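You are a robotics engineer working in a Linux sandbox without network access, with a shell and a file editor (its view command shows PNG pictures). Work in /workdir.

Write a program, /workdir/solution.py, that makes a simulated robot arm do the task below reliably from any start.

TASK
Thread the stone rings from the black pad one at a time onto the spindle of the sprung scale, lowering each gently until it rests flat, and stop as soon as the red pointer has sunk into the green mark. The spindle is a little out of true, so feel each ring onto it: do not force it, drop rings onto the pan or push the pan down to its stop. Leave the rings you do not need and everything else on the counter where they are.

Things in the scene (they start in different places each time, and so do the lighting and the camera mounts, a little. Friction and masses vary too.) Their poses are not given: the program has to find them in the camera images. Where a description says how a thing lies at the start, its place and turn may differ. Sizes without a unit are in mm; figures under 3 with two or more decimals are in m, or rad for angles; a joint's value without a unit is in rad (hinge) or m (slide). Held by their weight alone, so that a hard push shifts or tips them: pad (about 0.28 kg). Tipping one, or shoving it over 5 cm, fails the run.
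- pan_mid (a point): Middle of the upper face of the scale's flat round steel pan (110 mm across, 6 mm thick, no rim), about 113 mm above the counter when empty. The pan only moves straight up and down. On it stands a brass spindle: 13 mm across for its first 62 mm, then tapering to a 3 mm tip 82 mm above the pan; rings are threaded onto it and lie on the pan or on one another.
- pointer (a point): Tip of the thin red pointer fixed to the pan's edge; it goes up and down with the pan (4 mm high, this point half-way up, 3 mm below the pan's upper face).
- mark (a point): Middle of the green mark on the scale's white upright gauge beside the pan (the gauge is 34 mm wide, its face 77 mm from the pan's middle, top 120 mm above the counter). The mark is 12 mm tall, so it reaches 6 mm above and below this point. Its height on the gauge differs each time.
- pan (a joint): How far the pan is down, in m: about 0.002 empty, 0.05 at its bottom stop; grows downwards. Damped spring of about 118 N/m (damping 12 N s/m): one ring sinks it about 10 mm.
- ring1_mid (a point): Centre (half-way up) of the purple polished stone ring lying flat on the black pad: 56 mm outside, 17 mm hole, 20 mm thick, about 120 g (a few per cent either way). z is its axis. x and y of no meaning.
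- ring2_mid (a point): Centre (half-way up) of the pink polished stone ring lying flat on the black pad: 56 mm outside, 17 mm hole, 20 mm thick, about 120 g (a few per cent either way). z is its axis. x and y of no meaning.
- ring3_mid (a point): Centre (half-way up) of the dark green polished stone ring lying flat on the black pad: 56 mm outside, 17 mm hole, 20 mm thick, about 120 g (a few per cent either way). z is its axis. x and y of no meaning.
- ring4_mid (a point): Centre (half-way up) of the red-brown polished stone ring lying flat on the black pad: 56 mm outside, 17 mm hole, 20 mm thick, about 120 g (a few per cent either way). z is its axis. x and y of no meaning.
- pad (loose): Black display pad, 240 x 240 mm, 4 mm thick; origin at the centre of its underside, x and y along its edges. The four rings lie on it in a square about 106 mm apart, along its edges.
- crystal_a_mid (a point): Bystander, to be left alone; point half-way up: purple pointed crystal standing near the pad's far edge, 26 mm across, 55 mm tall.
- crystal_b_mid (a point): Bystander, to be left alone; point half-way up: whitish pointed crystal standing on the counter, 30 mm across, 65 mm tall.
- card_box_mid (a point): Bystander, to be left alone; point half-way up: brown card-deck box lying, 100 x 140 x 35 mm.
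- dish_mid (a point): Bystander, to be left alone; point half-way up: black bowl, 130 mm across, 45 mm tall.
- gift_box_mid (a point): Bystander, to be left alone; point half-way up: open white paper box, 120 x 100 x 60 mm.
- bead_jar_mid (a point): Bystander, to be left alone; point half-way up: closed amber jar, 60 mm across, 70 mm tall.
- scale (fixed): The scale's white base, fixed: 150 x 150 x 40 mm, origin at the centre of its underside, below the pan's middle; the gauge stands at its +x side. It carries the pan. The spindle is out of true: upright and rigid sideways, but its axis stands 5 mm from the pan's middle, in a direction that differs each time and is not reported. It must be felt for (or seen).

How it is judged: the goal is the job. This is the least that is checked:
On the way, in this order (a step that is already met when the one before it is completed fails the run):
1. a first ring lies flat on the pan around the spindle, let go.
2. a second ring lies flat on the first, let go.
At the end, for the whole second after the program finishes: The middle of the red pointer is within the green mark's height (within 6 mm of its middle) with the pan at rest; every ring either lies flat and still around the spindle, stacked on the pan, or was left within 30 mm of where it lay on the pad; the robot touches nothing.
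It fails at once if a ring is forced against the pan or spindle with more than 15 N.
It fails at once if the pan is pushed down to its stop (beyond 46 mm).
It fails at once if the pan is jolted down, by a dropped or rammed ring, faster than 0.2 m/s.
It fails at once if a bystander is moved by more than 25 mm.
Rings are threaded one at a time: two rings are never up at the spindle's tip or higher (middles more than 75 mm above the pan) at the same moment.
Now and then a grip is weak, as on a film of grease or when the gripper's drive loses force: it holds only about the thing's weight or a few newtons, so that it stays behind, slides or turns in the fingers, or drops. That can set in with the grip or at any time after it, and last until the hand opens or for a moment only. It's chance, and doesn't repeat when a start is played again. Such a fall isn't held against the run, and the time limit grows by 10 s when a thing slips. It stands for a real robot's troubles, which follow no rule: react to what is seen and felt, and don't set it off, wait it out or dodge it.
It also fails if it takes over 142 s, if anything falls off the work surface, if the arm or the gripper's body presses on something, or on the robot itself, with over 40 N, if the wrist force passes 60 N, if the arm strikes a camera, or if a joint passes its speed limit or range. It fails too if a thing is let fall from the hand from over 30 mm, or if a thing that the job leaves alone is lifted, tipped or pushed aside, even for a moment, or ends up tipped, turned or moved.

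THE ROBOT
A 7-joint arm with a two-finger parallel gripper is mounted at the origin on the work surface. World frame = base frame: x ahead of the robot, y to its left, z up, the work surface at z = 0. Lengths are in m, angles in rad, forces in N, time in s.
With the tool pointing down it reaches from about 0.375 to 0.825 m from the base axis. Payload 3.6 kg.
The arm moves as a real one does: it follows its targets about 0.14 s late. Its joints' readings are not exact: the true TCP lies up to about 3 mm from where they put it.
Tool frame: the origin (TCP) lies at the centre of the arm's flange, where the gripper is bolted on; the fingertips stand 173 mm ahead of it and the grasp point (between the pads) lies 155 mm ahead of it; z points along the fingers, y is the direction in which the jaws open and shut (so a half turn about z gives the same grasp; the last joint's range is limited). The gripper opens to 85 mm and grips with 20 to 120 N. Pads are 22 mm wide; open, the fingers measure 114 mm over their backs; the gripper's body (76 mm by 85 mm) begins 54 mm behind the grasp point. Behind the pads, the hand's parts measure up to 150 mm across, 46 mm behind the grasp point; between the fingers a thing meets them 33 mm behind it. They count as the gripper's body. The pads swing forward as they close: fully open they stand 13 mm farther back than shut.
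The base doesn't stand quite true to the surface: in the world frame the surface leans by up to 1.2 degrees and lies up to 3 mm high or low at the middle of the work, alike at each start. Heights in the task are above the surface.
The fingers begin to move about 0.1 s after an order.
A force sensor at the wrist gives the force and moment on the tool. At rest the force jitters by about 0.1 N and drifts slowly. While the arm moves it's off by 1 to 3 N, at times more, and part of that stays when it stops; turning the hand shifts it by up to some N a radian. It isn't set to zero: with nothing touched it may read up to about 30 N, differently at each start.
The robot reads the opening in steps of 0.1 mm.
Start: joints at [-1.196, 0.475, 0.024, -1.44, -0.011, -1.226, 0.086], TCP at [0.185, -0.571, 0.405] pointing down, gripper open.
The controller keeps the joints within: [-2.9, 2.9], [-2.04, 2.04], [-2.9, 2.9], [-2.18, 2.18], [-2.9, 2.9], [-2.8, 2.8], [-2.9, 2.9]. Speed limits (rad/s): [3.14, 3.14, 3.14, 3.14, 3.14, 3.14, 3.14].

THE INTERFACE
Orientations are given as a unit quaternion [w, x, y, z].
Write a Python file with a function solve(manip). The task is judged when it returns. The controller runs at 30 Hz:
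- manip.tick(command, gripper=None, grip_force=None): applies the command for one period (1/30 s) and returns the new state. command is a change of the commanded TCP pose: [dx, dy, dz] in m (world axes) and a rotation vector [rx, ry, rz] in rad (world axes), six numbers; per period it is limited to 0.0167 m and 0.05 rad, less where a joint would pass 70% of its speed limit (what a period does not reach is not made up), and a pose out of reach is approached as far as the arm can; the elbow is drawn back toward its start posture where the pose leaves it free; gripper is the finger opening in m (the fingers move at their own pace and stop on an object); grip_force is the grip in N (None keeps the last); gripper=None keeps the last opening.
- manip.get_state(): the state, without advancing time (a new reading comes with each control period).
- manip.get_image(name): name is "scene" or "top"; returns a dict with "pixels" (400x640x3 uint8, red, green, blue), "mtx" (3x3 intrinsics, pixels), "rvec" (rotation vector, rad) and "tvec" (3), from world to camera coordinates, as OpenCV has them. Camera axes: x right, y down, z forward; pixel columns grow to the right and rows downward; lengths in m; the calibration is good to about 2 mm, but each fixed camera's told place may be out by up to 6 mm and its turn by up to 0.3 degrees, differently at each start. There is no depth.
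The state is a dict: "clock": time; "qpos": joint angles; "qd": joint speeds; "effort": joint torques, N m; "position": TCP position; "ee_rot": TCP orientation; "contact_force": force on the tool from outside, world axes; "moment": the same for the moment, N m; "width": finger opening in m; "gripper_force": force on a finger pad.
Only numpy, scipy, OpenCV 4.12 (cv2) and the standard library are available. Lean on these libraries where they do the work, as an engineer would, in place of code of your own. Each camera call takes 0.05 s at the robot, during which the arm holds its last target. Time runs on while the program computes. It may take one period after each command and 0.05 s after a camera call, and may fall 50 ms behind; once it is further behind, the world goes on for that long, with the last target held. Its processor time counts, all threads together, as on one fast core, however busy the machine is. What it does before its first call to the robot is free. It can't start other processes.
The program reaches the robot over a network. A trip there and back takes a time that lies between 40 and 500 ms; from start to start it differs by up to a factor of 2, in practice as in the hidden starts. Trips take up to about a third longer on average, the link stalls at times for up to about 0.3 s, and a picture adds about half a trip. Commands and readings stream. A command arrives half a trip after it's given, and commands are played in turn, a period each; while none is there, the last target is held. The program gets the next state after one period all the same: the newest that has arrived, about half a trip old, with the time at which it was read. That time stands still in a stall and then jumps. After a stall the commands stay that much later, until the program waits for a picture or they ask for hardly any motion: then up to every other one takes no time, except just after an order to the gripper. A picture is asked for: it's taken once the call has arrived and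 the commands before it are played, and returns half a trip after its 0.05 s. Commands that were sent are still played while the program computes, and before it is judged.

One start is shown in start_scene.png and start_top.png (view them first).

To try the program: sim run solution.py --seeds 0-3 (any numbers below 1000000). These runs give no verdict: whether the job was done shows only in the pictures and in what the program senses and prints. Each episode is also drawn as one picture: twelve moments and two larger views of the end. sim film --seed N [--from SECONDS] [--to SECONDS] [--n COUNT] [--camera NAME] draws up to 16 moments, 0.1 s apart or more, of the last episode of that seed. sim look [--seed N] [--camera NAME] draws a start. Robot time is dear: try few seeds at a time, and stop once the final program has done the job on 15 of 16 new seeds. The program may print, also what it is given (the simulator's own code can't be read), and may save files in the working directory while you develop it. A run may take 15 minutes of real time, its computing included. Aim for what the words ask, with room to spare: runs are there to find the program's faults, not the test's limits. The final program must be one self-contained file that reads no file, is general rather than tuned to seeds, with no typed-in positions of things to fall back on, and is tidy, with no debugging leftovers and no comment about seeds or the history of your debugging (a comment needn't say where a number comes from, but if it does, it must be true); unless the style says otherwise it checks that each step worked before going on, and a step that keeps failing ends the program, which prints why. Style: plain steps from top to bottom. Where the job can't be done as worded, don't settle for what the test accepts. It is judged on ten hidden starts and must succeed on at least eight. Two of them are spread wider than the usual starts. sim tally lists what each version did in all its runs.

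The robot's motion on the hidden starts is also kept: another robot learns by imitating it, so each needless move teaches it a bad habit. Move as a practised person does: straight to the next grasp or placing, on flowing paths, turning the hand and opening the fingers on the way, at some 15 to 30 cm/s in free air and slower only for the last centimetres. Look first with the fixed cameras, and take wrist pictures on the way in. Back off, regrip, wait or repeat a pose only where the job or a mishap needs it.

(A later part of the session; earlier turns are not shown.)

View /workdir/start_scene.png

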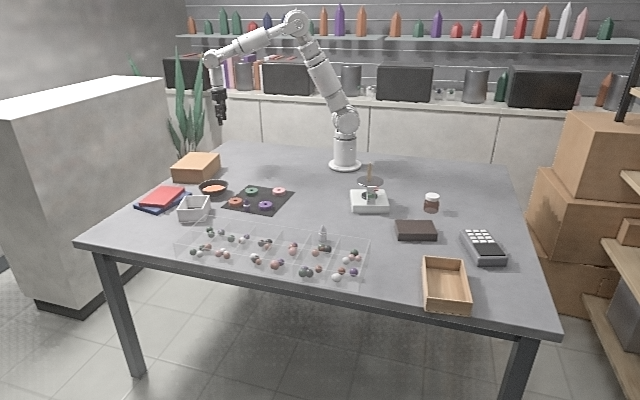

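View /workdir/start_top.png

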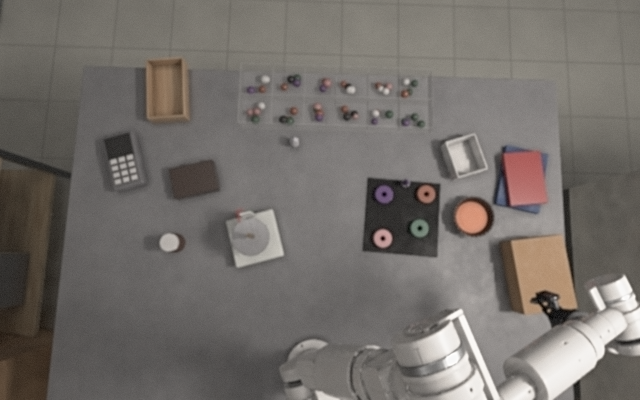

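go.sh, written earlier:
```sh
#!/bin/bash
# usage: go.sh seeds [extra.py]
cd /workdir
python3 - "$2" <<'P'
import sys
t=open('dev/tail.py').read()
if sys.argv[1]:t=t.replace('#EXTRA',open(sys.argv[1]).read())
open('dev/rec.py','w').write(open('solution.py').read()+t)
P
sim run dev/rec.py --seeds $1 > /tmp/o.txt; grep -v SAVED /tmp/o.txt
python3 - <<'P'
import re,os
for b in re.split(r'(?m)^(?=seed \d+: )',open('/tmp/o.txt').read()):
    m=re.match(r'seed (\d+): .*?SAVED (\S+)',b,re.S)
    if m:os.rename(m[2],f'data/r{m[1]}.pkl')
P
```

```bash
cd /workdir && cat -n solution.py | sed -n 1,420p
```

```bash
cd /workdir && cat -n solution.py | sed -n '420,$p'
```

```bash
cd /workdir && ls dev data; for f in dev/go.sh dev/tail.py dev/sum.py dev/t13.py dev/endzoom.py; do echo "--- $f"; cat $f; done; sim tally
```

```text
     1	"""Thread stone rings onto the spindle of a sprung scale until its pointer is in the green mark.
     2	
     3	The hand holds each ring level but leans to one side: held from straight above, the spindle would
     4	meet the palm before the ring is down, and the top camera could not see the ring in the fingers.
     5	
     6	Places are in the counter's frame (z = height above the counter), in metres. A pose of the hand is
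     7	[x, y, z, heading, lean]: the centre of the ring it holds or would hold, the direction it leans
     8	to, and the angle of that lean.
     9	"""
    10	import collections
    11	import itertools
    12	
    13	import cv2
    14	import numpy as np
    15	from scipy import ndimage
    16	from scipy.interpolate import BSpline
    17	from scipy.optimize import least_squares
    18	from scipy.spatial import ConvexHull
    19	from scipy.spatial.transform import Rotation
    20	
    21	# The robot's mounting: the counter's frame in the robot's, and the top rim of the base flange.
    22	COUNTER_TURN = Rotation.from_rotvec([-0.0082, 0.003, 0.0])
    23	COUNTER_ORIGIN = np.array([0.0, 0.0, -0.0009])
    24	FLANGE_RADIUS, FLANGE_HEIGHT = 0.0845, 0.016
    25	
    26	# Sizes of the things.
    27	RING_RADIUS, HOLE_RADIUS, RING_THICK = 0.028, 0.0085, 0.020
    28	PAD_HALF, PAD_THICK = 0.120, 0.004
    29	BASE_HALF, BASE_HEIGHT = 0.075, 0.040
    30	PAN_RADIUS, PAN_HEIGHT, PAN_THICK, POINTER_DROP = 0.055, 0.113, 0.006, 0.003
    31	SPINDLE_LENGTH, TAPER_LENGTH, SPINDLE_OFFSET = 0.082, 0.020, 0.005
    32	SINK_PER_RING, SAFE_SINK = 0.010, 0.036           # SAFE_SINK: from the empty pan, well short of the stop
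    33	GIVE, GIVING_SPEED = 0.0025, 0.01                 # the hole has 4 mm of play on the spindle
    34	
    35	# The hand.
    36	LEAN, UPRIGHT = np.radians([40, -8])
    37	RING_IN_HAND = np.array([-0.0056, 0.0, 0.1653])   # tool frame; keeps the fingers 4 mm off the ground
    38	WRIST_IN_HAND, WRIST_RADIUS = np.array([0.0, 0.0, -0.143]), 0.085
    39	SHOULDER = np.array([0.0, 0.0, 0.248])
    40	OPEN, SHUT, GRIP_FORCE = 0.076, 0.046, 40.0       # SHUT leaves room for the spindle if a ring slips out
    41	HAND_BOXES = np.array([                           # tool frame, mm: least and greatest (|x|, |y|, z)
    42	    [[-12, 38, 130], [12, 53, 169]],              # fingers
    43	    [[-14, 30, 115], [14, 64, 138]],              # their links
    44	    [[-20, -75, 85], [20, 75, 122]],              # knuckles
    45	    [[-42, -44, -100], [42, 44, 101]],            # body and last link
    46	]) / 1000
    47	
    48	JOINT_PLAY = 0.003                                # how far the hand floats sideways of its target
    49	SPEED, FEELING_SPEED, TURN_RATE = 0.28, 0.03, 0.9  # m/s, m/s, rad/s
    50	SPEED_UP, SLOW_DOWN = 0.8, 0.45                   # m/s^2
    51	
    52	PERIOD = 1 / 30
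    53	UP = np.array([0.0, 0.0, 1.0])
    54	CHROMA_BLUR = 1.93                                # pixels; the cameras blur colour more than brightness
    55	
    56	
    57	class Stop(Exception):
    58	    """The job cannot go on."""
    59	
    60	
    61	class Mishap(Exception):
    62	    """The ring is out of the hand and not known to be on the spindle."""
    63	
    64	
    65	# ---------------------------------------------------------------------------------------- shapes
    66	
    67	def turn(angle):
    68	    return Rotation.from_euler("z", angle)
    69	
    70	
    71	def arc(radius, z, start=0.0, end=360.0, count=48):
    72	    angles = np.radians(np.linspace(start, end, count))
    73	    return np.c_[radius * np.cos(angles), radius * np.sin(angles), np.full(count, z)]
    74	
    75	
    76	def corners(xs, ys, zs):
    77	    """Corners of a box or a rectangle whose coordinates are given in mm."""
    78	    return np.array(list(itertools.product(xs, ys, zs))) / 1000
    79	
    80	
    81	def base_edges():
    82	    side = np.linspace([BASE_HALF, -0.068, BASE_HEIGHT], [BASE_HALF, 0.068, BASE_HEIGHT], 30)
    83	    return [turn(k * np.pi / 2).apply(side) for k in range(4)]
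    84	
    85	
    86	def bearing(vector):
    87	    return np.arctan2(vector[1], vector[0])
    88	
    89	
    90	def direction(angle):
    91	    return np.array([np.cos(angle), np.sin(angle)])
    92	
    93	
    94	def gap_xy(a, b):
    95	    return np.linalg.norm((np.asarray(a) - b)[..., :2], axis=-1)
    96	
    97	
    98	# --------------------------------------------------------------------------------------- pictures
    99	
   100	CELL = 0.003
   101	MAP_X, MAP_Y = np.meshgrid(np.arange(0.2, 0.9, CELL), np.arange(-0.6, 0.6, CELL), indexing="ij")
   102	MAP_XY = np.dstack([MAP_X, MAP_Y])
   103	
   104	
   105	def blur(image, sigma):
   106	    return cv2.GaussianBlur(image, (0, 0), sigma)
   107	
   108	
   109	def disc(radius):
   110	    return cv2.getStructuringElement(cv2.MORPH_ELLIPSE, (2 * radius + 1,) * 2)
   111	
   112	
   113	def hoop(radius):
   114	    return disc(radius) - np.pad(disc(radius - 1), 1)
   115	
   116	
   117	def best_place(score, places=MAP_XY):
   118	    return places[np.unravel_index(np.argmax(score), score.shape)]
   119	
   120	
   121	class View:
   122	    """One picture, with the projection from the counter's frame into it."""
   123	
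   124	    def __init__(self, shot, shift=(0.0, 0.0)):
   125	        ycc = cv2.cvtColor(shot["pixels"].astype(np.float32), cv2.COLOR_RGB2YCrCb)
   126	        self.luma, self.chroma = ycc[..., 0].copy(), ycc[..., 1:] - 0.5
   127	        self.soft_luma = blur(self.luma, 1.7)
   128	        self.hue = self.chroma / (self.soft_luma[..., None] + 10)    # (red, blue), free of shading
   129	        rot = Rotation.from_rotvec(np.ravel(shot["rvec"]))
   130	        self.matrix = shot["mtx"] @ np.c_[(rot * COUNTER_TURN).as_matrix(),
   131	                                          rot.apply(COUNTER_ORIGIN) + np.ravel(shot["tvec"])]
   132	        self.eye = -np.linalg.solve(self.matrix[:, :3], self.matrix[:, 3])
   133	        self.shift = np.asarray(shift)                               # correction of the camera's aim, pixels
   134	
   135	    def all_channels(self):
   136	        return np.dstack([self.luma, 3 * self.chroma])
   137	
   138	    def project(self, points):
   139	        ray = points @ self.matrix[:, :3].T + self.matrix[:, 3]
   140	        return ray[..., :2] / ray[..., 2:] + self.shift
   141	
   142	    def slide(self, point, z):
   143	        """The point at height z on the line of sight through the given point."""
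   144	        return self.eye + (point - self.eye) * (z - self.eye[2]) / (point[2] - self.eye[2])
   145	
   146	    def plan(self, image, z):
   147	        """The image redrawn on the map, for things at height z."""
   148	        pixels = self.project(np.dstack([MAP_XY, np.full_like(MAP_X, z)])).astype(np.float32)
   149	        return cv2.remap(image, pixels, None, cv2.INTER_LINEAR, borderMode=cv2.BORDER_REPLICATE)
   150	
   151	    def edge_scores(self, curves, shifts, image=None):
   152	        """How well the curves lie on edges of the image, for each shift in pixels."""
   153	        image = self.luma if image is None else image
   154	        total = 0.0
   155	        for curve in curves:
   156	            pixels = self.project(curve)
   157	            along = np.gradient(pixels, axis=0)
   158	            across = 0.7 * along[:, ::-1] * [1, -1] / np.linalg.norm(along, axis=1, keepdims=True)
   159	            left, right = (cv2.remap(image, (pixels + side + shifts[:, None]).astype(np.float32),
   160	                                     None, cv2.INTER_CUBIC) for side in (across, -across))
   161	            total = total + np.sqrt(np.linalg.norm(np.atleast_3d(left - right), axis=2) + 4).sum(1)
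   162	        return total
   163	
   164	    def edge_shift(self, curves, reach, image=None):
   165	        """The shift in pixels, up to reach, that lays the curves best on edges of the image."""
   166	        shift = np.zeros(2)
   167	        for steps in (np.arange(-reach, reach + 0.01, 0.5), np.arange(-0.5, 0.51, 0.05)):
   168	            shifts = shift + np.array(list(itertools.product(steps, steps)))
   169	            shift = shifts[np.argmax(self.edge_scores(curves, shifts, image))]
   170	        return shift
   171	
   172	    def snap(self, centre, curves, reach, image=None):
   173	        """Move a centre horizontally until the curves around it lie on edges of the image."""
   174	        shift = self.edge_shift([centre + curve for curve in curves], reach, image)
   175	        ray = np.linalg.solve(self.matrix[:, :3], [*(self.project(centre) - self.shift + shift), 1])
   176	        return self.slide(self.eye + ray, centre[2])
   177	
   178	
   179	class Patch:
   180	    """A window of a picture, in which drawn shapes are compared with what is seen."""
   181	    FINE = 3
   182	
   183	    def __init__(self, view, points, margin):
   184	        self.view = view
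   185	        pixels = view.project(points)
   186	        u0, v0 = np.floor(pixels.min(0)).astype(int) - margin
   187	        u1, v1 = np.ceil(pixels.max(0)).astype(int) + margin + 1
   188	        self.window, self.size = np.s_[v0:v1, u0:u1], (u1 - u0, v1 - v0)
   189	        v, u = (np.mgrid[v0 * self.FINE:v1 * self.FINE, u0 * self.FINE:u1 * self.FINE] + 0.5) / self.FINE - 0.5
   190	        self.samples = np.stack([u, v, np.ones_like(u)])
   191	        self.ramps = list(np.mgrid[:v1 - v0, :u1 - u0] / (v1 - v0) - 0.5) + [np.ones(self.size[::-1])]
   192	
   193	    def draw(self, shapes):
   194	        """The share of each pixel that each convex shape covers; earlier shapes hide later ones."""
   195	        free, layers = 1.0, []
   196	        for shape in shapes:
   197	            sides = ConvexHull(self.view.project(shape), qhull_options="QJ").equations
   198	            cover = np.clip(0.5 - self.FINE * np.tensordot(sides, self.samples, 1).max(0), 0, 1)
   199	            layers.append(cv2.resize(cover * free, self.size, interpolation=cv2.INTER_AREA))
   200	            free = free * (1 - cover)
   201	        return layers
   202	
   203	    def misfit(self, image, layers, mask=np.s_[:]):
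   204	        """What is left of the image once each layer has been given its best colour."""
   205	        basis = np.column_stack([layer.ravel() for layer in layers])[mask]
   206	        seen = image[self.window].reshape(len(layers[0].ravel()), -1)[mask]
   207	        colours = np.linalg.solve(basis.T @ basis + 1e-4 * np.eye(len(layers)), basis.T @ seen)
   208	        return (basis @ colours - seen).ravel()
   209	
   210	
   211	def refine(misfit, *starts):
   212	    """Least squares, from the best of the starts."""
   213	    start = min(starts, key=lambda guess: np.sum(misfit(guess) ** 2))
   214	    return least_squares(misfit, start, method="lm", x_scale=0.001, ftol=1e-3, max_nfev=60).x
   215	
   216	
   217	# ------------------------------------------------------------------------------ finding the things
   218	
   219	def aim_at_robot_base(top):
   220	    """Take out the top camera's error of mounting: the robot's flange is known to be at the origin."""
   221	    rim = COUNTER_TURN.inv().apply(arc(FLANGE_RADIUS, FLANGE_HEIGHT, -22, 68))
   222	    top.shift = top.edge_shift([rim], 4.5)
   223	
   224	
   225	def match(image, pattern):
   226	    """Normalised correlation with a pattern of odd size, centred on each place of the image."""
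   227	    padded = np.pad(image, [(size // 2,) for size in pattern.shape], mode="edge")
   228	    return cv2.matchTemplate(padded, np.float32(pattern), cv2.TM_CCOEFF_NORMED)
   229	
   230	
   231	def spot_spindle(top, scene):
   232	    """Roughly: a lone yellow spot from above that is also a lone yellow upright bar from the front."""
   233	    yellow = np.float32([-0.25, -1])
   234	    spot = match(top.hue @ yellow, blur(np.pad(np.float32(disc(3)), 8), CHROMA_BLUR))
   235	    bar = match(scene.hue @ yellow, blur(np.pad(np.ones((18, 3)), ((5, 4), (9, 9))), CHROMA_BLUR))
   236	    halfway = PAN_HEIGHT + SPINDLE_LENGTH / 2
   237	    score = top.plan(spot, halfway).clip(0) * scene.plan(cv2.dilate(bar, disc(4)), halfway).clip(0)
   238	    if score.max() < 0.4:
   239	        raise Stop("cannot see the spindle")
   240	    return np.r_[best_place(score), PAN_HEIGHT]
   241	
   242	
   243	class Scale:
   244	    """Where the scale and its spindle stand, and how many rings are on it."""
   245	
   246	    def __init__(self, top, scene):
   247	        rough = spot_spindle(top, scene)
   248	        shape = np.vstack([arc(0.0065, 0, count=13), arc(0.0065, SPINDLE_LENGTH - TAPER_LENGTH, count=13),
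   249	                           arc(0.0015, SPINDLE_LENGTH, count=7)])
   250	        patch = Patch(top, rough + shape, 5)
   251	
   252	        def misfit(xy):
   253	            layer, = patch.draw([shape + [*xy, PAN_HEIGHT]])
   254	            return patch.misfit(top.hue, [blur(layer, CHROMA_BLUR)] + patch.ramps)
   255	
   256	        seen = refine(misfit, rough[:2])
   257	        self.middle = top.snap(np.r_[seen, PAN_HEIGHT - 0.001], [arc(PAN_RADIUS, 0, count=90)], 3.5) * [1, 1, 0]
   258	        offset = seen - self.middle[:2]
   259	        self.spindle = self.middle[:2] + offset * SPINDLE_OFFSET / np.linalg.norm(offset)
   260	
   261	        # The base's edges give its turn up to a quarter; the red pointer tells which side is the front.
   262	        def edge_score(yaw):
   263	            return top.edge_scores([turn(yaw).apply(edge) + self.middle for edge in edges], np.zeros((1, 2)))[0]
   264	
   265	        def redness(yaw):
   266	            u, v = top.project(turn(yaw).apply([0.075, 0.02, PAN_HEIGHT]) + self.middle)
   267	            return top.hue[round(v), round(u), 0]
   268	
   269	        edges = base_edges()
   270	        yaw = max(np.radians(np.arange(-45, 45, 3)), key=edge_score)
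   271	        yaw = max(yaw + np.radians(np.arange(-2, 2.1, 0.5)), key=edge_score)
   272	        self.turn = turn(max(yaw + np.arange(4) * np.pi / 2, key=redness))
   273	        self.rings = 0
   274	
   275	    def place(self, points):
   276	        return self.turn.apply(points) + self.middle
   277	
   278	    @property
   279	    def pan(self):
   280	        return PAN_HEIGHT - SINK_PER_RING * self.rings
   281	
   282	    @property
   283	    def tip(self):
   284	        return self.pan + SPINDLE_LENGTH
   285	
   286	    @property
   287	    def stack(self):
   288	        return self.pan + RING_THICK * self.rings
   289	
   290	    def outline(self):
   291	        """Points on the scale, for the hand to keep clear of."""
   292	        gauge = self.place(corners([69, 77], [-17, 0, 17], [60, 80, 100, 120]))
   293	        spindle = np.vstack([arc(0.0065, z, count=5) for z in np.arange(self.tip, self.pan, -0.02)])
   294	        return np.vstack([self.place(np.vstack(base_edges())[::2]), self.place(arc(PAN_RADIUS, self.pan)),
   295	                          gauge, spindle + [*self.spindle, 0]])
   296	
   297	
   298	class Gauge:
   299	    """Reads how far the pointer stands above the middle of the mark, by fitting a drawing of the gauge.
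   300	
   301	    The pointer is only one pixel thick. So its height is also taken from the rim of the pan that carries
   302	    it, and the readings of all pictures so far are pooled.
   303	    """
   304	
   305	    def __init__(self, scene, scale):
   306	        self.scale = scale
   307	        sides = [np.linspace([0.077, y, 0.045], [0.077, y, 0.118], 20) for y in (-0.017, 0.017)]
   308	        self.shift = scene.shift = scene.edge_shift([scale.place(edge) for edge in base_edges() + sides], 5.5)
   309	        self.sideways = turn(bearing(scene.eye - scale.middle)).apply([0, 1, 0])
   310	        misfit = self.misfit_in(scene)
   311	        fit = refine(misfit, *([0.0, 0.0, PAN_HEIGHT - POINTER_DROP, mark] for mark in np.arange(0.066, 0.1, 0.003)))
   312	        self.fit = refine(misfit, *(fit + [0, 0, step, 0] for step in np.arange(-0.004, 0.0041, 0.001)))
   313	        self.mark = self.fit[3] + self.fit[1]
   314	        self.empty_heights = [self.fit[2] + self.fit[1], self.pointer_by_rim(scene, PAN_HEIGHT)]
   315	
   316	    def misfit_in(self, scene):
   317	        patch = Patch(scene, self.scale.place(corners([55, 87], [-17, 21], [62, 120])), 4)
   318	        face, = patch.draw([self.scale.place(corners([76], [-13, 13], [60, 123]))])
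   319	        on_face = face.ravel() > 0.5
   320	
   321	        def misfit(fit):
   322	            side, rise, pointer, mark = fit                  # shifts of the whole gauge; heights on it
   323	            low, high = 1000 * pointer - 2, 1000 * pointer + 2
   324	            band = [1000 * mark - 6, 1000 * mark + 6]
   325	            shapes = [corners([87], [3, 21], [low, high]), corners([83, 87], [3, 21], [high]),
   326	                      corners([52, 87], [17, 21], [high]), corners([52, 87], [17, 21], [low, high]),
   327	                      corners([80.7], [-17.5, 11.5], band), corners([75.7, 80.7], [-17.5, 11.5], band),
   328	                      corners([75.7], [-17, 17], [40, 120]), corners([68.5, 75.7], [-17, 17], [120]),
   329	                      corners([68.5, 75.7], [-17, 17], [40, 120])]
   330	            layers = patch.draw([self.scale.place(shape) + side * self.sideways + rise * UP for shape in shapes])
   331	            tip, tip_top, arm_top, arm, green, green_top, front, top, flank = layers
   332	            coloured = [tip + tip_top, arm + arm_top, green, green_top, front + top + flank]
   333	            colour = patch.misfit(scene.chroma, [blur(layer, CHROMA_BLUR) for layer in coloured]
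   334	                                  + [scene.soft_luma[patch.window], patch.ramps[2]])
   335	            # The pointer's front is about half as bright as the gauge's, and the camera sharpens brightness.
   336	            shaded = [front + 0.5 * tip, tip_top + arm_top, green, green_top, top, flank, 1 + arm - sum(layers)]
   337	            light = patch.misfit(scene.luma, [1.6 * blur(layer, 0.6) - 0.6 * blur(layer, 1.1) for layer in shaded]
   338	                                 + [patch.ramps[0]], on_face)
   339	            return np.r_[colour / 1.5, light / 8, 700 * side, 700 * rise]
   340	
   341	        return misfit
   342	
   343	    def pointer_by_rim(self, scene, pan):
   344	        """The pointer's height as the rim shows it, given the pan's height roughly."""
   345	        middle = self.scale.middle
   346	        facing, gauge = np.degrees([bearing(scene.eye - middle), self.scale.turn.as_rotvec()[2]])
   347	        near = [(facing - 85, min(gauge - 25, facing - 35)), (max(gauge + 35, facing + 30), facing + 85)]
   348	        rims = [arc(PAN_RADIUS, z, *span, 16) for span in near for z in (pan, pan - PAN_THICK)]
   349	        rims.append(arc(PAN_RADIUS, pan, facing + 95, facing + 265))
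   350	        rows = scene.edge_shift([middle + rim for rim in rims], 0.5, scene.all_channels())[1]
   351	        (_, upper), (_, lower) = scene.project(middle + np.outer([pan + 0.005, pan - 0.005], UP))
   352	        return pan - POINTER_DROP - 0.01 * rows / (lower - upper)
   353	
   354	    def confirms(self, scene, rings):
   355	        """Whether the pointer stands where this many rings should take it. If so the reading is pooled."""
   356	        misfit, sink = self.misfit_in(scene), SINK_PER_RING * rings
   357	        height, = refine(lambda z: misfit([*self.fit[:2], z[0], self.fit[3]]), *np.arange(0.066, 0.116, 0.002)[:, None])
   358	        empty, so_far = height + self.fit[1] + sink, np.mean(self.empty_heights)
   359	        if abs(empty - so_far) > 0.006:
   360	            return False
   361	        self.empty_heights += [empty, self.pointer_by_rim(scene, so_far + POINTER_DROP - sink) + sink]
   362	        return True
   363	
   364	    @property
   365	    def gap(self):
   366	        return np.mean(self.empty_heights) - SINK_PER_RING * self.scale.rings - self.mark
   367	
   368	
   369	def snap_ring(top, centre, reach):
   370	    """A ring's centre, sharpened by the edges of its upper face."""
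   371	    rims = [arc(RING_RADIUS, 0, count=60), arc(HOLE_RADIUS, 0, count=30)]
   372	    return top.snap(centre + UP * RING_THICK / 2, rims, reach, top.all_channels()) - UP * RING_THICK / 2
   373	
   374	
   375	def ring_match(image):
   376	    """How much each place of a map looks like a bright ring on a dark ground."""
   377	    radius = CELL * np.hypot(*np.mgrid[-12:13, -12:13])
   378	    return match(image, blur(np.float32((radius > HOLE_RADIUS) & (radius < RING_RADIUS)), 1))
   379	
   380	
   381	def find_pad(top):
   382	    """The pad's cells on the map: the square of its size that is darkest against its border."""
   383	    luma = top.plan(top.soft_luma, PAD_THICK)[::2, ::2]
   384	    dark = np.float32(luma < 0.6 * np.median(luma))
   385	
   386	    def square(places, yaw):
   387	        return np.abs(places @ turn(yaw).as_matrix()[:2, :2]).max(-1) < PAD_HALF
   388	
   389	    around = 2 * CELL * np.dstack(np.mgrid[-30:31, -30:31])
   390	    scores = {yaw: match(dark, square(around, yaw)) for yaw in np.radians(np.arange(0, 90, 5))}
   391	    yaw = max(scores, key=lambda key: scores[key].max())
   392	    return square(MAP_XY - best_place(scores[yaw], MAP_XY[::2, ::2]), yaw)
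   393	
   394	
   395	class Ring:
   396	    def __init__(self, top, centre):
   397	        self.home = self.centre = centre
   398	        u, v = np.round(top.project(centre + arc(0.018, RING_THICK / 2))).astype(int).T
   399	        self.hue = np.median(top.hue[v, u], axis=0)
   400	
   401	
   402	def find_rings(top, pad):
   403	    face = PAD_THICK + RING_THICK
   404	    score = ring_match(top.plan(top.luma, face)) * pad
   405	    rings = []
   406	    while len(rings) < 4 and score.max() > 0.7:
   407	        place = best_place(score)
   408	        score[gap_xy(MAP_XY, place) < 2 * RING_RADIUS - 0.005] = 0
   409	        rings.append(Ring(top, snap_ring(top, np.r_[place, face - RING_THICK / 2], 1.5)))
   410	    if len(rings) < 2:
   411	        raise Stop("cannot see the rings on the pad")
   412	    return rings
   413	
   414	
   415	def find_bystanders(top, pad, rings, scale):
   416	    """Points on everything else that stands about, each thing taken to be as tall as the crystals."""
   417	    light = np.log(blur(top.luma, 0.8) + 25)
   418	    edges = top.plan(cv2.morphologyEx(light, cv2.MORPH_GRADIENT, disc(1)), 0.04) > 0.12
   419	    edges &= ~ndimage.binary_dilation(pad, iterations=7)
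   420	    edges &= gap_xy(MAP_XY, top.slide(scale.middle + UP * 0.07, 0.04)[:2]) > 0.125
```

```text
   420	    edges &= gap_xy(MAP_XY, top.slide(scale.middle + UP * 0.07, 0.04)[:2]) > 0.125
   421	    blue = cv2.morphologyEx(top.hue[..., 1].copy(), cv2.MORPH_TOPHAT, disc(10))
   422	    purple = (top.plan(blue, 0.035) > 0.05) & ndimage.binary_dilation(pad, iterations=8)
   423	    for ring in rings:
   424	        purple &= gap_xy(MAP_XY, ring.centre[:2]) > RING_RADIUS + 0.012
   425	    places = MAP_XY[::2, ::2][(edges | ndimage.binary_dilation(purple))[::2, ::2]]
   426	    return np.vstack([np.c_[places, np.full(len(places), z)] for z in (0.02, 0.04, 0.06)])
   427	
   428	
   429	def colour_match(top, ring, z):
   430	    """How much each place of the map looks like this ring with its upper face at height z."""
   431	    miss = np.linalg.norm(top.hue - ring.hue, axis=2) / np.linalg.norm(ring.hue)
   432	    return ring_match(top.plan(np.exp(-(miss / 0.6) ** 2), z))
   433	
   434	
   435	def find_held_ring(top, ring, expected):
   436	    """The centre of the ring in the fingers, or None if it is not seen near the expected place."""
   437	    score = colour_match(top, ring, expected[2] + RING_THICK / 2)
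   438	    score[gap_xy(MAP_XY, expected[:2]) > 0.02] = 0
   439	    return snap_ring(top, np.r_[best_place(score), expected[2]], 2) if score.max() > 0.4 else None
   440	
   441	
   442	def find_lying_ring(top, ring, scale, pad):
   443	    """The centre of a ring that lies flat on the stack, the pan, the scale's base, the pad or the counter."""
   444	    score = colour_match(top, ring, RING_THICK)
   445	    if score.max() < 0.6:
   446	        return None
   447	    seen = np.r_[best_place(score), RING_THICK]
   448	    supports = [(scale.stack, lambda place: gap_xy(place[:2], scale.spindle) < 0.012),
   449	                (scale.pan - SINK_PER_RING, lambda place: gap_xy(place, scale.middle) < PAN_RADIUS),
   450	                (BASE_HEIGHT, lambda place: np.abs(scale.turn.inv().apply(place - scale.middle)[:2]).max() < BASE_HALF),
   451	                (PAD_THICK, lambda place: gap_xy(MAP_XY[pad], place[:2]).min() < 0.015),
   452	                (0.0, lambda place: True)]
   453	    z = next(z for z, holds in supports if holds(top.slide(seen, z + RING_THICK)))
   454	    return snap_ring(top, top.slide(seen, z + RING_THICK) - UP * RING_THICK / 2, 1.5)
   455	
   456	
   457	# ---------------------------------------------------------------------------------------- the arm
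   458	
   459	def hand_rotation(heading, lean):
   460	    return Rotation.from_euler("ZY", [heading, np.pi + lean])
   461	
   462	
   463	class Arm:
   464	    """Moves the hand, and keeps its commanded pose and what it last sensed."""
   465	
   466	    def __init__(self, manip):
   467	        self.manip = manip
   468	        self.state = manip.get_state()
   469	        self.tcp, self.rotation = np.array(self.state["position"]), self.sensed_rotation()
   470	        jaws, back = (COUNTER_TURN.inv() * self.rotation).apply([[0, 1, 0], [0, 0, -1]])
   471	        heading = bearing(np.cross(jaws, UP))
   472	        self.pose = np.r_[self.sensed_place(), heading, np.arcsin(turn(-heading).apply(back)[0])]
   473	        self.velocity = np.zeros(5)
   474	        self.opening = None
   475	        self.holding = False
   476	
   477	    def sensed_rotation(self):
   478	        return Rotation.from_quat(self.state["ee_rot"], scalar_first=True)
   479	
   480	    def sensed_place(self):
   481	        centre = self.state["position"] + self.sensed_rotation().apply(RING_IN_HAND)
   482	        return COUNTER_TURN.inv().apply(centre - COUNTER_ORIGIN)
   483	
   484	    def check_bearings(self):
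   485	        """At rest: take over what the hand is off its commanded place by, apart from the joints' play."""
   486	        off = self.sensed_place() - self.pose[:3]
   487	        off[:2] *= max(0.0, 1 - JOINT_PLAY / (np.linalg.norm(off[:2]) + 1e-9))
   488	        self.pose[:3] += off
   489	        self.tcp = self.tcp + COUNTER_TURN.apply(off)
   490	
   491	    def look(self, camera, shift=(0.0, 0.0)):
   492	        view = View(self.manip.get_image(camera), shift)
   493	        self.state = self.manip.get_state()
   494	        return view
   495	
   496	    def step(self, pose):
   497	        rotation = COUNTER_TURN * hand_rotation(*pose[3:])
   498	        tcp = COUNTER_TURN.apply(pose[:3]) + COUNTER_ORIGIN - rotation.apply(RING_IN_HAND)
   499	        command = np.r_[tcp - self.tcp, (rotation * self.rotation.inv()).as_rotvec()]
   500	        self.state = self.manip.tick(command, self.opening, GRIP_FORCE)
   501	        self.velocity = (pose - self.pose) / PERIOD
   502	        self.pose, self.tcp, self.rotation = np.array(pose), tcp, rotation
   503	        if self.holding and not self.has_ring():
   504	            self.holding = False
   505	            raise Mishap("the ring slipped out of the fingers")
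   506	
   507	    def has_ring(self):
   508	        return abs(self.state["width"] - 2 * RING_RADIUS + 0.001) < 0.005
   509	
   510	    def wait(self, seconds, until=lambda: False):
   511	        for _ in range(round(seconds / PERIOD)):
   512	            if until():
   513	                break
   514	            self.step(self.pose)
   515	
   516	    def glide(self, *places, heading=None, lean=None, sinking=0.0):
   517	        """Follow a smooth curve that the places steer, turning the hand on the way.
   518	
   519	        It ends at the last place, at rest or going on down at the speed given as sinking.
   520	        """
   521	        points = np.vstack([self.pose[:3], *places])
   522	        order = min(3, len(points) - 1)
   523	        knots = np.r_[np.zeros(order), np.linspace(0, 1, len(points) - order + 1), np.ones(order)]
   524	        curve = BSpline(knots, points, order)(np.linspace(0, 1, 300))
   525	        run = np.r_[0, np.cumsum(np.linalg.norm(np.diff(curve, axis=0), axis=1))]
   526	        mid = (run[1:] + run[:-1]) / 2
   527	        pace = np.sqrt(np.minimum(2 * SPEED_UP * mid, sinking ** 2 + 2 * SLOW_DOWN * (run[-1] - mid))).clip(1e-6, SPEED)
   528	        times = np.r_[0, np.cumsum(np.diff(run) / pace)]
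   529	        first = self.pose[3:]
   530	        last = [first[0] if heading is None else heading, first[1] if lean is None else lean]
   531	        sweep = abs(last[0] - first[0] - bearing(points[-1]) + bearing(points[0])) + abs(last[1] - first[1])
   532	        parts = np.linspace(0, 1, int(max(times[-1], sweep / TURN_RATE) / PERIOD) + 2)
   533	        poses = np.column_stack([np.interp(parts * times[-1], times, axis) for axis in curve.T]
   534	                                + [np.interp(parts, [0.05, 0.8], [first[0], last[0]]),
   535	                                   np.interp(parts, [0.2, 0.85], [first[1], last[1]])])
   536	        onward = poses[-1] - np.outer(np.arange(1, 7), [0, 0, sinking * PERIOD, 0, 0])
   537	        for pose in ndimage.uniform_filter1d(np.vstack([poses[[0, 0]], poses, onward]), 7, axis=0, mode="nearest")[:-3]:
   538	            self.step(pose)
   539	
   540	    def brake(self):
   541	        for velocity in np.linspace(self.velocity, np.zeros(5), 7)[1:]:
   542	            self.step(self.pose + velocity * PERIOD)
   543	
   544	    def wrench(self):
   545	        return np.r_[self.state["contact_force"], self.state["moment"]]
   546	
   547	
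   548	class Feel:
   549	    """The force on the held ring, in the counter's frame.
   550	
   551	    Across the fingers it is taken from the moment, which is far steadier than the force reading.
   552	    """
   553	
   554	    def __init__(self, arm):
   555	        self.arm, self.clock = arm, None
   556	        self.recent = collections.deque(maxlen=5)            # their median ignores the jolts of the joints' play
   557	        self.zero, self.along = arm.wrench(), 0.0
   558	
   559	    def read(self, tare):
   560	        """Returns the force, and whether it is clearly more than noise."""
   561	        if self.arm.state["clock"] != self.clock:
   562	            self.clock = self.arm.state["clock"]
   563	            self.recent.append(self.arm.wrench())
   564	        wrench = np.median(self.recent, axis=0)
   565	        if tare:
   566	            self.zero += 0.25 * (wrench - self.zero)
   567	        force, moment = np.split(wrench - self.zero, 2)
   568	        lever = self.arm.sensed_rotation().apply(RING_IN_HAND)
   569	        across = np.cross(moment, lever) / (lever @ lever)
   570	        self.along += 0.4 * (force @ lever / (lever @ lever) - self.along)
   571	        force = COUNTER_TURN.inv().apply(across + self.along * lever)
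   572	        return force, np.linalg.norm(across) > 0.35 or self.along * np.linalg.norm(lever) < -1.5
   573	
   574	
   575	# --------------------------------------------------------------------------------- choosing a grasp
   576	
   577	def headings_at(centre, lean=LEAN):
   578	    """The headings that keep the elbow and the wrist well inside their ranges."""
   579	    headings = bearing(centre) + np.radians(np.arange(50, 141 if lean == LEAN else 231, 5))
   580	    wrists = [centre + hand_rotation(heading, lean).apply(WRIST_IN_HAND - RING_IN_HAND) for heading in headings]
   581	    reach = np.linalg.norm(np.array(wrists) - SHOULDER, axis=1)
   582	    return headings[(reach > (0.475 if lean == LEAN else 0.43)) & (reach < 0.82)]
   583	
   584	
   585	def clearance(centre, heading, lean, obstacles):
   586	    """The least distance from the open hand to the obstacle points."""
   587	    local = hand_rotation(heading, lean).inv().apply(obstacles - centre) + RING_IN_HAND
   588	    local[:, :2] = np.abs(local[:, :2])
   589	    outside = np.maximum(HAND_BOXES[:, :1] - local, local - HAND_BOXES[:, 1:])
   590	    to_boxes = np.linalg.norm(np.maximum(outside, 0), axis=2) + np.minimum(outside.max(2), 0)
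   591	    return min(to_boxes.min(), np.linalg.norm(local - WRIST_IN_HAND, axis=1).min() - WRIST_RADIUS)
   592	
   593	
   594	def threading_headings(scale):
   595	    """The least and greatest heading at the spindle that suit the arm and leave the ring in the camera's view."""
   596	    options = headings_at(np.r_[scale.spindle, PAN_HEIGHT])
   597	    if not len(options):
   598	        raise Stop("the spindle is out of reach")
   599	    return np.clip(bearing(scale.spindle) + np.radians([65, 105]), options[0], options[-1])
   600	
   601	
   602	def choose_grasp(candidates, rings, scale, bystanders):
   603	    """The ring, heading and lean with room for the hand, the shortest way to go and the least turning.
   604	
   605	    The hand stays upright only if it cannot get at any of the candidates leaning.
   606	    """
   607	    at_spindle = threading_headings(scale)
   608	    for lean, least_room in ((LEAN, -0.003), (UPRIGHT, -0.008)):     # HAND_BOXES are on the generous side
   609	        options = []
   610	        for ring in candidates:
   611	            others = [other.centre + arc(RING_RADIUS, z, count=24) for other in rings if other is not ring
   612	                      for z in (0, RING_THICK / 2)]
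   613	            obstacles = np.vstack([scale.outline(), bystanders[gap_xy(bystanders, ring.centre) < 0.15], *others])
   614	            for heading in headings_at(ring.centre, lean):
   615	                room = clearance(ring.centre, heading, lean, obstacles)
   616	                cost = (100 * max(0.012 - room, 0) + gap_xy(ring.centre, scale.middle)
   617	                        + 0.2 * abs(np.clip(heading, *at_spindle) - heading))
   618	                if room > least_room:
   619	                    options.append((cost, ring, heading, lean))
   620	        if options:
   621	            return min(options, key=lambda option: option[0])[1:]
   622	    raise Stop("the hand cannot get at the next ring")
   623	
   624	
   625	# --------------------------------------------------------------------------------------- the steps
   626	
   627	def at_height(place, z):
   628	    return np.r_[place[:2], z]
   629	
   630	
   631	def come_down(arm, scale, goal, heading, lean):
   632	    """Go to a place, arriving from straight above."""
   633	    here, high = arm.pose[:3], scale.tip + 0.05
   634	    if gap_xy(np.linspace(here, goal, 30), scale.middle).min() < 0.13:     # up over the spindle first
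   635	        via = [at_height(here, high), at_height(0.8 * here + 0.2 * goal, high)]
   636	    else:                                                    # round the robot's base, which spares the elbow
   637	        halfway = (here + goal) / 2
   638	        radius = (gap_xy(here, 0) + gap_xy(goal, 0)) / 2 + 0.12 * gap_xy(here, goal)
   639	        via = [at_height(halfway * radius / gap_xy(halfway, 0), max(here[2], 0.1))]
   640	    if gap_xy(goal, scale.middle) > 0.15:
   641	        high = min(via[-1][2], goal[2] + 0.14)
   642	    arm.glide(*via, at_height(goal, high), at_height(goal, (goal[2] + high) / 2), goal, heading=heading, lean=lean)
   643	
   644	
   645	def grip(arm, ring):
   646	    """Close on the ring. Returns how far its centre is from its usual place in the hand, along the heading."""
   647	    for _ in range(3):
   648	        arm.opening = SHUT
   649	        arm.wait(2.0, until=lambda: arm.state["width"] < 2 * RING_RADIUS + 0.002)
   650	        arm.wait(0.25, until=lambda: arm.state["gripper_force"] > GRIP_FORCE / 2)
   651	        if not arm.has_ring():
   652	            raise Mishap("the fingers missed the ring")
   653	        if arm.state["gripper_force"] > GRIP_FORCE / 2:
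   654	            arm.holding = True
   655	            arm.check_bearings()
   656	            return (ring.centre - arm.sensed_place())[:2] @ direction(arm.pose[3])
   657	        print("the grip feels weak; gripping again")
   658	        arm.opening = OPEN
   659	        arm.wait(2.0, until=lambda: arm.state["width"] > OPEN - 0.01)
   660	    raise Stop("the fingers do not grip")
   661	
   662	
   663	def carry(arm, scale, target, heading):
   664	    """Lift the ring and bring it down to just above the spindle's tip."""
   665	    here, goal = arm.pose[:3], at_height(target, scale.tip + RING_THICK / 2 + 0.012)
   666	    arm.glide(here + UP * 0.08, at_height(0.85 * here + 0.15 * goal, goal[2] + 0.01), goal + UP * 0.035,
   667	              goal + UP * 0.02, goal, heading=heading, sinking=FEELING_SPEED)
   668	
   669	
   670	def feel_down(arm, scale):
   671	    """Feel the ring down the spindle until the pan carries it. Returns whether it got there.
   672	
   673	    What is felt arrives about half a second late. So the hand is never sent further below the last
   674	    place known to be free than the pan can safely sink, and it gives way from where a push was felt,
   675	    by less than the hole's play.
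   676	    """
   677	    at_tip = scale.tip + RING_THICK / 2                      # heights of the ring's centre
   678	    on_shaft = at_tip - TAPER_LENGTH - 0.002
   679	    landing = scale.stack + RING_THICK / 2
   680	    rest = landing - 0.8 * SINK_PER_RING
   681	    spare = SAFE_SINK - SINK_PER_RING * scale.rings
   682	    feel = Feel(arm)
   683	    first_aim = aim = arm.pose[:2]
   684	    free, speed, halted = at_tip, -arm.velocity[2], 0.0
   685	    while halted < 3.0 and gap_xy(aim, first_aim) < 0.011:
   686	        place = arm.sensed_place()
   687	        in_the_air = place[2] > at_tip + 0.008
   688	        force, pushed = feel.read(tare=in_the_air)
   689	        sideways = np.linalg.norm(force[:2])
   690	        landed = free < landing + 0.014
   691	        if in_the_air or not pushed:
   692	            free = min(free, place[2])
   693	        elif sideways > max(1.0 if landed else 0.3, 0.7 * force[2]):
   694	            away = force[:2] / sideways
   695	            aim = aim + away * np.clip(GIVE - (aim - place[:2]) @ away, 0, GIVING_SPEED * PERIOD)
   696	        elif landed and halted > 0:
   697	            return True
   698	
   699	        lowest = max(rest, free - (min(spare, 0.02) if free > on_shaft else spare))
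   700	        left = max(arm.pose[2] - lowest, 0)
   701	        limit = FEELING_SPEED if free > on_shaft or arm.pose[2] < landing + 0.008 else 2 * FEELING_SPEED
   702	        speed = min(np.clip(limit, speed - 0.3 * PERIOD, speed + 0.3 * PERIOD), np.sqrt(0.4 * left), left / PERIOD)
   703	        halted = halted + PERIOD if speed < 0.001 else 0.0
   704	        arm.step(arm.pose + np.r_[0.5 * (aim - arm.pose[:2]), -speed * PERIOD, 0, 0])
   705	    return False
   706	
   707	
   708	def thread(arm, scale, ring, shift):
   709	    """Get the ring onto the pan; if it sticks, lift it clear and aim anew by the top camera."""
   710	    for _ in range(2):
   711	        if feel_down(arm, scale):
   712	            return True
   713	        print("the ring sticks; looking at how it sits in the fingers")
   714	        arm.glide(at_height(arm.pose, scale.tip + RING_THICK / 2 + 0.025))
   715	        arm.wait(0.3)
   716	        top = arm.look("top", shift)
   717	        arm.check_bearings()
   718	        seen = find_held_ring(top, ring, arm.pose[:3])
   719	        if seen is None:
   720	            return False
   721	        target = arm.sensed_place()[:2] + scale.spindle - seen[:2]
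   722	        arm.glide(at_height(target, arm.pose[2] - 0.005), at_height(target, arm.pose[2] - 0.012),
   723	                  sinking=FEELING_SPEED)
   724	    return feel_down(arm, scale)
   725	
   726	
   727	def release(arm):
   728	    arm.holding, arm.opening = False, OPEN
   729	    arm.wait(0.35)
   730	
   731	
   732	def put_back(arm, scale, ring):
   733	    """Let the ring go just above its own place on the pad, where it can be gripped afresh."""
   734	    here = arm.pose[:3]
   735	    if here[2] < scale.pan - PAN_THICK and gap_xy(here, scale.middle) < 0.1:     # out from under the pan
   736	        arm.glide(here + UP * 0.005, at_height(scale.middle[:2] + 0.1 * direction(bearing(here - scale.middle)),
   737	                                               here[2] + 0.005))
   738	    come_down(arm, scale, ring.home + UP * 0.012, bearing(ring.home) + np.radians(90), arm.pose[4])
   739	    release(arm)
   740	
   741	
   742	def search(arm, scale, ring, pad, shift):
   743	    """Find a ring that is out of the hand, moving the hand out of the view if need be."""
   744	    arm.brake()
   745	    arm.opening = OPEN
   746	    clear = at_height(arm.pose, max(arm.pose[2], scale.tip + 0.045))
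   747	    places = [turn(angle).apply(clear) for angle in (0.0, -0.5, 0.5)]
   748	    if gap_xy(clear, scale.middle) > 0.1 and arm.pose[2] > 0.05:
   749	        places.insert(0, arm.pose[:3])
   750	    for place in places:
   751	        if np.linalg.norm(place - arm.pose[:3]) > 0.005:
   752	            arm.glide(at_height(arm.pose, place[2]), place, heading=arm.pose[3] + bearing(place) - bearing(arm.pose))
   753	        last = None
   754	        for _ in range(6):                                   # until it is seen lying still
   755	            centre = find_lying_ring(arm.look("top", shift), ring, scale, pad)
   756	            if centre is None:
   757	                break
   758	            if last is not None and gap_xy(centre, last) < 0.002:
   759	                return centre
   760	            last = centre
   761	    raise Stop("a ring has fallen and is not to be seen lying flat")
   762	
   763	
   764	def run(manip):
   765	    # Look at everything before the arm moves into the picture.
   766	    arm = Arm(manip)
   767	    top, scene = arm.look("top"), arm.look("scene")
   768	    aim_at_robot_base(top)
   769	    scale = Scale(top, scene)
   770	    gauge = Gauge(scene, scale)
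   771	    pad = find_pad(top)
   772	    rings = find_rings(top, pad)
   773	    bystanders = find_bystanders(top, pad, rings, scale)
   774	    print(f"the pointer stands {1000 * gauge.gap:.1f} mm above the middle of the mark")
   775	
   776	    # Add rings for as long as another one brings the pointer nearer to the middle of the mark.
   777	    spindle = scale.spindle                                  # as seen at first, then as felt
   778	    candidates, mishaps = rings, 0
   779	    while gauge.gap > SINK_PER_RING / 2:
   780	        if not rings:
   781	            raise Stop("no ring is left")
   782	        ring, heading, lean = choose_grasp(candidates, rings, scale, bystanders)
   783	        try:
   784	            arm.opening = OPEN
   785	            come_down(arm, scale, ring.centre, heading, lean)
   786	            offset = grip(arm, ring)
   787	            if lean != LEAN:
   788	                put_back(arm, scale, ring)
   789	                raise Mishap("the ring had to be moved into the open")
   790	            heading = np.clip(heading, *threading_headings(scale))
   791	            carry(arm, scale, spindle - offset * direction(heading), heading)
   792	            if not thread(arm, scale, ring, top.shift):
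   793	                put_back(arm, scale, ring)
   794	                raise Mishap("the ring would not go on")
   795	            spindle = arm.pose[:2] + offset * direction(heading)
   796	            release(arm)
   797	            if not gauge.confirms(arm.look("scene", gauge.shift), scale.rings + 1):
   798	                raise Mishap("the gauge does not show the ring")
   799	        except Mishap as mishap:
   800	            mishaps += 1
   801	            if mishaps > 5:
   802	                raise Stop(f"too many mishaps; the last: {mishap}") from None
   803	            print(f"{mishap}; looking where it lies")
   804	            ring.centre = search(arm, scale, ring, pad, top.shift)
   805	            if gap_xy(ring.centre[:2], scale.spindle) > 0.012:
   806	                candidates = [ring]
   807	                continue
   808	        rings.remove(ring)
   809	        candidates = rings
   810	        scale.rings += 1
   811	        print(f"ring {scale.rings} is on; the pointer stands {1000 * gauge.gap:.1f} mm above the middle of the mark")
   812	
   813	    # Draw the hand up off the spindle.
   814	    arm.glide(at_height(arm.pose, max(arm.pose[2], scale.tip + 0.035)))
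   815	
   816	
   817	def solve(manip):
   818	    try:
   819	        run(manip)
   820	    except Stop as reason:
   821	        print("stopped:", reason)
```

```text
data:
film0_0.png
film0_1.png
film0_10.png
film0_11.png
film0_12.png
film0_13.png
film0_14.png
film0_15.png
film0_16.png
film0_17.png
film0_18.png
film0_19.png
film0_2.png
film0_3.png
film0_4.png
film0_5.png
film0_6.png
film0_7.png
film0_8.png
film0_9.png
kin.npy
probe.pkl
r1.pkl
r2.pkl
r3.pkl
r4.pkl
r5.pkl
r6.pkl
r7.pkl
r8.pkl
r9.pkl
s0.pkl
s1.pkl
s10.pkl
s11.pkl
s12.pkl
s13.pkl
s14.pkl
s15.pkl
s16.pkl
s17.pkl
s18.pkl
s19.pkl
s2.pkl
s3.pkl
s4.pkl
s5.pkl
s6.pkl
s7.pkl
s8.pkl
s9.pkl

dev:
cap.py
chroma.py
endzoom.py
fake.py
feel.py
gauge.py
go.sh
kin.py
mont.py
mont2.py
null.py
off.py
plot.py
probe.py
reach.py
rec.py
show.py
sum.py
t1.py
t10.py
t11.py
t12.py
t13.py
t14.py
t2.py
t3.py
t4.py
t5.py
t6.py
t7.py
t8.py
t9.py
tail.py
vis.py
--- dev/go.sh
#!/bin/bash
# usage: go.sh seeds [extra.py]
cd /workdir
python3 - "$2" <<'P'
import sys
t=open('dev/tail.py').read()
if sys.argv[1]:t=t.replace('#EXTRA',open(sys.argv[1]).read())
open('dev/rec.py','w').write(open('solution.py').read()+t)
P
sim run dev/rec.py --seeds $1 > /tmp/o.txt; grep -v SAVED /tmp/o.txt
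python3 - <<'P'
import re,os
for b in re.split(r'(?m)^(?=seed \d+: )',open('/tmp/o.txt').read()):
    m=re.match(r'seed (\d+): .*?SAVED (\S+)',b,re.S)
    if m:os.rename(m[2],f'data/r{m[1]}.pkl')
P
--- dev/tail.py

# ---- development recorder ----
import pickle as _pk, time as _tm, traceback as _tb, sys as _sys
_solve = solve
REC = dict(log=[], pics=[], ev=[])
class _M:
    def __init__(s, m): s.m = m
    def get_state(s): return s.m.get_state()
    def tick(s, c, g=None, f=None):
        g = HOOK(s, g)
        st = s.m.tick(c, g, f); fr = _sys._getframe(1); a = fr.f_locals.get('self'); names = []
        pose = fr.f_locals.get('pose')
        while fr: names.append(fr.f_code.co_name); fr = fr.f_back
        d = dict(st, g=g, stack=names[:5])
        if pose is not None:
            a.state = st; d.update(pose=np.array(pose), place=a.sensed_place())
        REC['log'].append(d); return st
    def get_image(s, n):
        im = s.m.get_image(n); REC['pics'].append((n, len(REC['log']), im, s.m.get_state())); return im
def HOOK(s, g): return g
def _wrap(name):
    f = globals()[name]
    def w(*a, **k):
        i = len(REC['log'])
        r = f(*a, **k)
        REC['ev'].append((name, i, len(REC['log']), r if not isinstance(r, tuple) else None, [np.array(x) for x in a if isinstance(x, np.ndarray)]))
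        return r
    globals()[name] = w
for _n in ('come_down','grip', 'carry', 'feel_down', 'release', 'find_held_ring','find_lying_ring','search'): _wrap(_n)
#EXTRA
def solve(manip):
    try: _solve(_M(manip))
    except Exception: _tb.print_exc(file=_sys.stdout)
    f = f'data/run_{_tm.time_ns()}.pkl'; _pk.dump(REC, open(f, 'wb')); print('SAVED', f)
--- dev/sum.py
import sys,pickle,glob,os;sys.path[:0]=['.','dev']
from solution import *
np.set_printoptions(precision=1,suppress=True,linewidth=220)
rows=[]
for s in sys.argv[1:]:
    R=pickle.load(open(f'data/r{s}.pkl','rb'));log=R['log'];print('== seed',s,'q4',round(min(l['qpos'][3] for l in log),2),'q7',round(max(l['qpos'][6] for l in log),2))
    for n,i,j,r,a in R['ev']:
        L=log[i:j]
        if n=='grip':txt=f"  grip t={L[-1]['clock']:.1f} slack {r*1e3:.1f} z {L[-1]['place'][2]*1e3:.1f} w {L[-1]['width']*1e3:.1f}"
        if n=='feel_down':
            k=[k for k,l in enumerate(L) if l['place'][2]<L[0]['pose'][2]+.004][0];z=L[k];lev=Rotation.from_quat(z['ee_rot'],scalar_first=True).apply(RING_IN_HAND)
            ac=np.array([np.linalg.norm(np.cross(l['moment']-z['moment'],lev))/(lev@lev) for l in L[k:]]);F=ndimage.uniform_filter1d(np.array([l['contact_force']-z['contact_force'] for l in L[k:]]),3,axis=0)
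            print(txt,f"| feel {r} {L[-1]['clock']-L[0]['clock']:.1f}s moved",(L[-1]['pose']-L[0]['pose'])[:2]*1e3,f"peak {ac.max():.1f} F {np.linalg.norm(F,axis=1).max():.1f} end z {L[-1]['place'][2]*1e3:.0f}/{L[-1]['pose'][2]*1e3:.0f}")
        if n in('find_held_ring','find_lying_ring'):print('  ',n,log[i-1]['clock'],None if r is None else r*1e3)
    weak=[round(l['clock'],1) for l in log if l['g']==SHUT and 'grip' not in l['stack'] and l['gripper_force']<35]
    if weak:print('  weak at',weak[0],weak[-1],len(weak))
    f=max(glob.glob(f'pics/film_*_{s}.png'),key=os.path.getmtime);im=cv2.imread(f)
    row=np.hstack([cv2.resize(im[800:1020,130:500],None,fx=1.3,fy=1.3,interpolation=cv2.INTER_CUBIC)[:286],cv2.resize(im[850:960,780:1010],None,fx=2.6,fy=2.6,interpolation=cv2.INTER_CUBIC)[:286]]);cv2.putText(row,s,(2,16),0,.6,(0,255,255),2);rows.append(row)
while len(rows)%2:rows.append(rows[0]*0)
cv2.imwrite('/tmp/b.png',np.vstack([np.hstack(rows[i:i+2]) for i in range(0,len(rows),2)]))
--- dev/t13.py
import sys,pickle;sys.path[:0]=['.','dev']
from solution import *
np.set_printoptions(precision=1,suppress=True,linewidth=220)
D=[]
for s in sys.argv[1:]:
    R=pickle.load(open(f'data/r{s}.pkl','rb'));top=View(R['pics'][0][2]);aim_at_robot_base(top);S=[p[2] for p in R['pics'] if p[0]=='scene'];scene=View(S[0])
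    scale=Scale(top,scene);g=Gauge(scene,scale);ok=[g.confirms(View(p,g.shift),n+1) for n,p in enumerate(S[1:])];h=(np.array(g.empty_heights)-g.mark)*1e3
    print(s,ok,'ptr',h[::2],'rim',h[1::2],'->',h[:6].mean().round(1));D.append((h[:6]-h[:6].mean()) if len(h)>=6 else np.zeros(6))
print(np.mean(D,0),np.std(D,0))
--- dev/endzoom.py
import sys,glob,os,cv2,numpy as np
ims=[]
for s in sys.argv[1:]:
    im=cv2.imread(max(glob.glob(f'pics/film_*_{s}.png'),key=os.path.getmtime))[675:,600:];f=im.astype(np.float32)
    g=cv2.GaussianBlur(f[...,1]-np.maximum(f[...,0],f[...,2]),(0,0),1.2);r=cv2.GaussianBlur(f[...,2]-np.maximum(f[...,0],f[...,1]),(0,0),1)
    sc=np.minimum(g,cv2.dilate(r,np.ones((9,17))))[215:275,285:400];v,u=np.unravel_index(sc.argmax(),sc.shape);v+=215;u+=285
    c=cv2.resize(im[v-16:v+10,u-10:u+16],None,fx=14,fy=14,interpolation=cv2.INTER_NEAREST);cv2.putText(c,s,(2,20),0,.8,(0,255,255),2);ims.append(c)
while len(ims)%5:ims.append(ims[0]*0)
cv2.imwrite('/tmp/a.png',np.vstack([np.hstack(ims[i:i+5]) for i in range(0,len(ims),5)]))
version 1, dev/cap.py: 2 runs, on seeds 0-1; peak wrist force 0 N, highest fall 0 mm, largest shift of a thing to be left alone 0 mm
version 2, dev/cap.py: 18 runs, on seeds 2-19; peak wrist force 0 N, highest fall 0 mm, largest shift of a thing to be left alone 0 mm
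version 3, dev/probe.py: 1 runs, on seeds 8; peak wrist force 54 N, highest fall 0 mm, largest shift of a thing to be left alone 0 mm
version 4, dev/rec.py: 1 runs, on seeds 1; peak wrist force 14 N, highest fall 0 mm, largest shift of a thing to be left alone 0 mm
version 5, dev/rec.py: 1 runs, on seeds 1; peak wrist force 6 N, highest fall 0 mm, largest shift of a thing to be left alone 0 mm
version 6, dev/rec.py: 4 runs, on seeds 2-5; peak wrist force 13 N, highest fall 0 mm, largest shift of a thing to be left alone 0 mm
version 7, dev/rec.py: 4 runs, on seeds 6-9; peak wrist force 12 N, highest fall 0 mm, largest shift of a thing to be left alone 0 mm
The program as it stands hasn't run.
```

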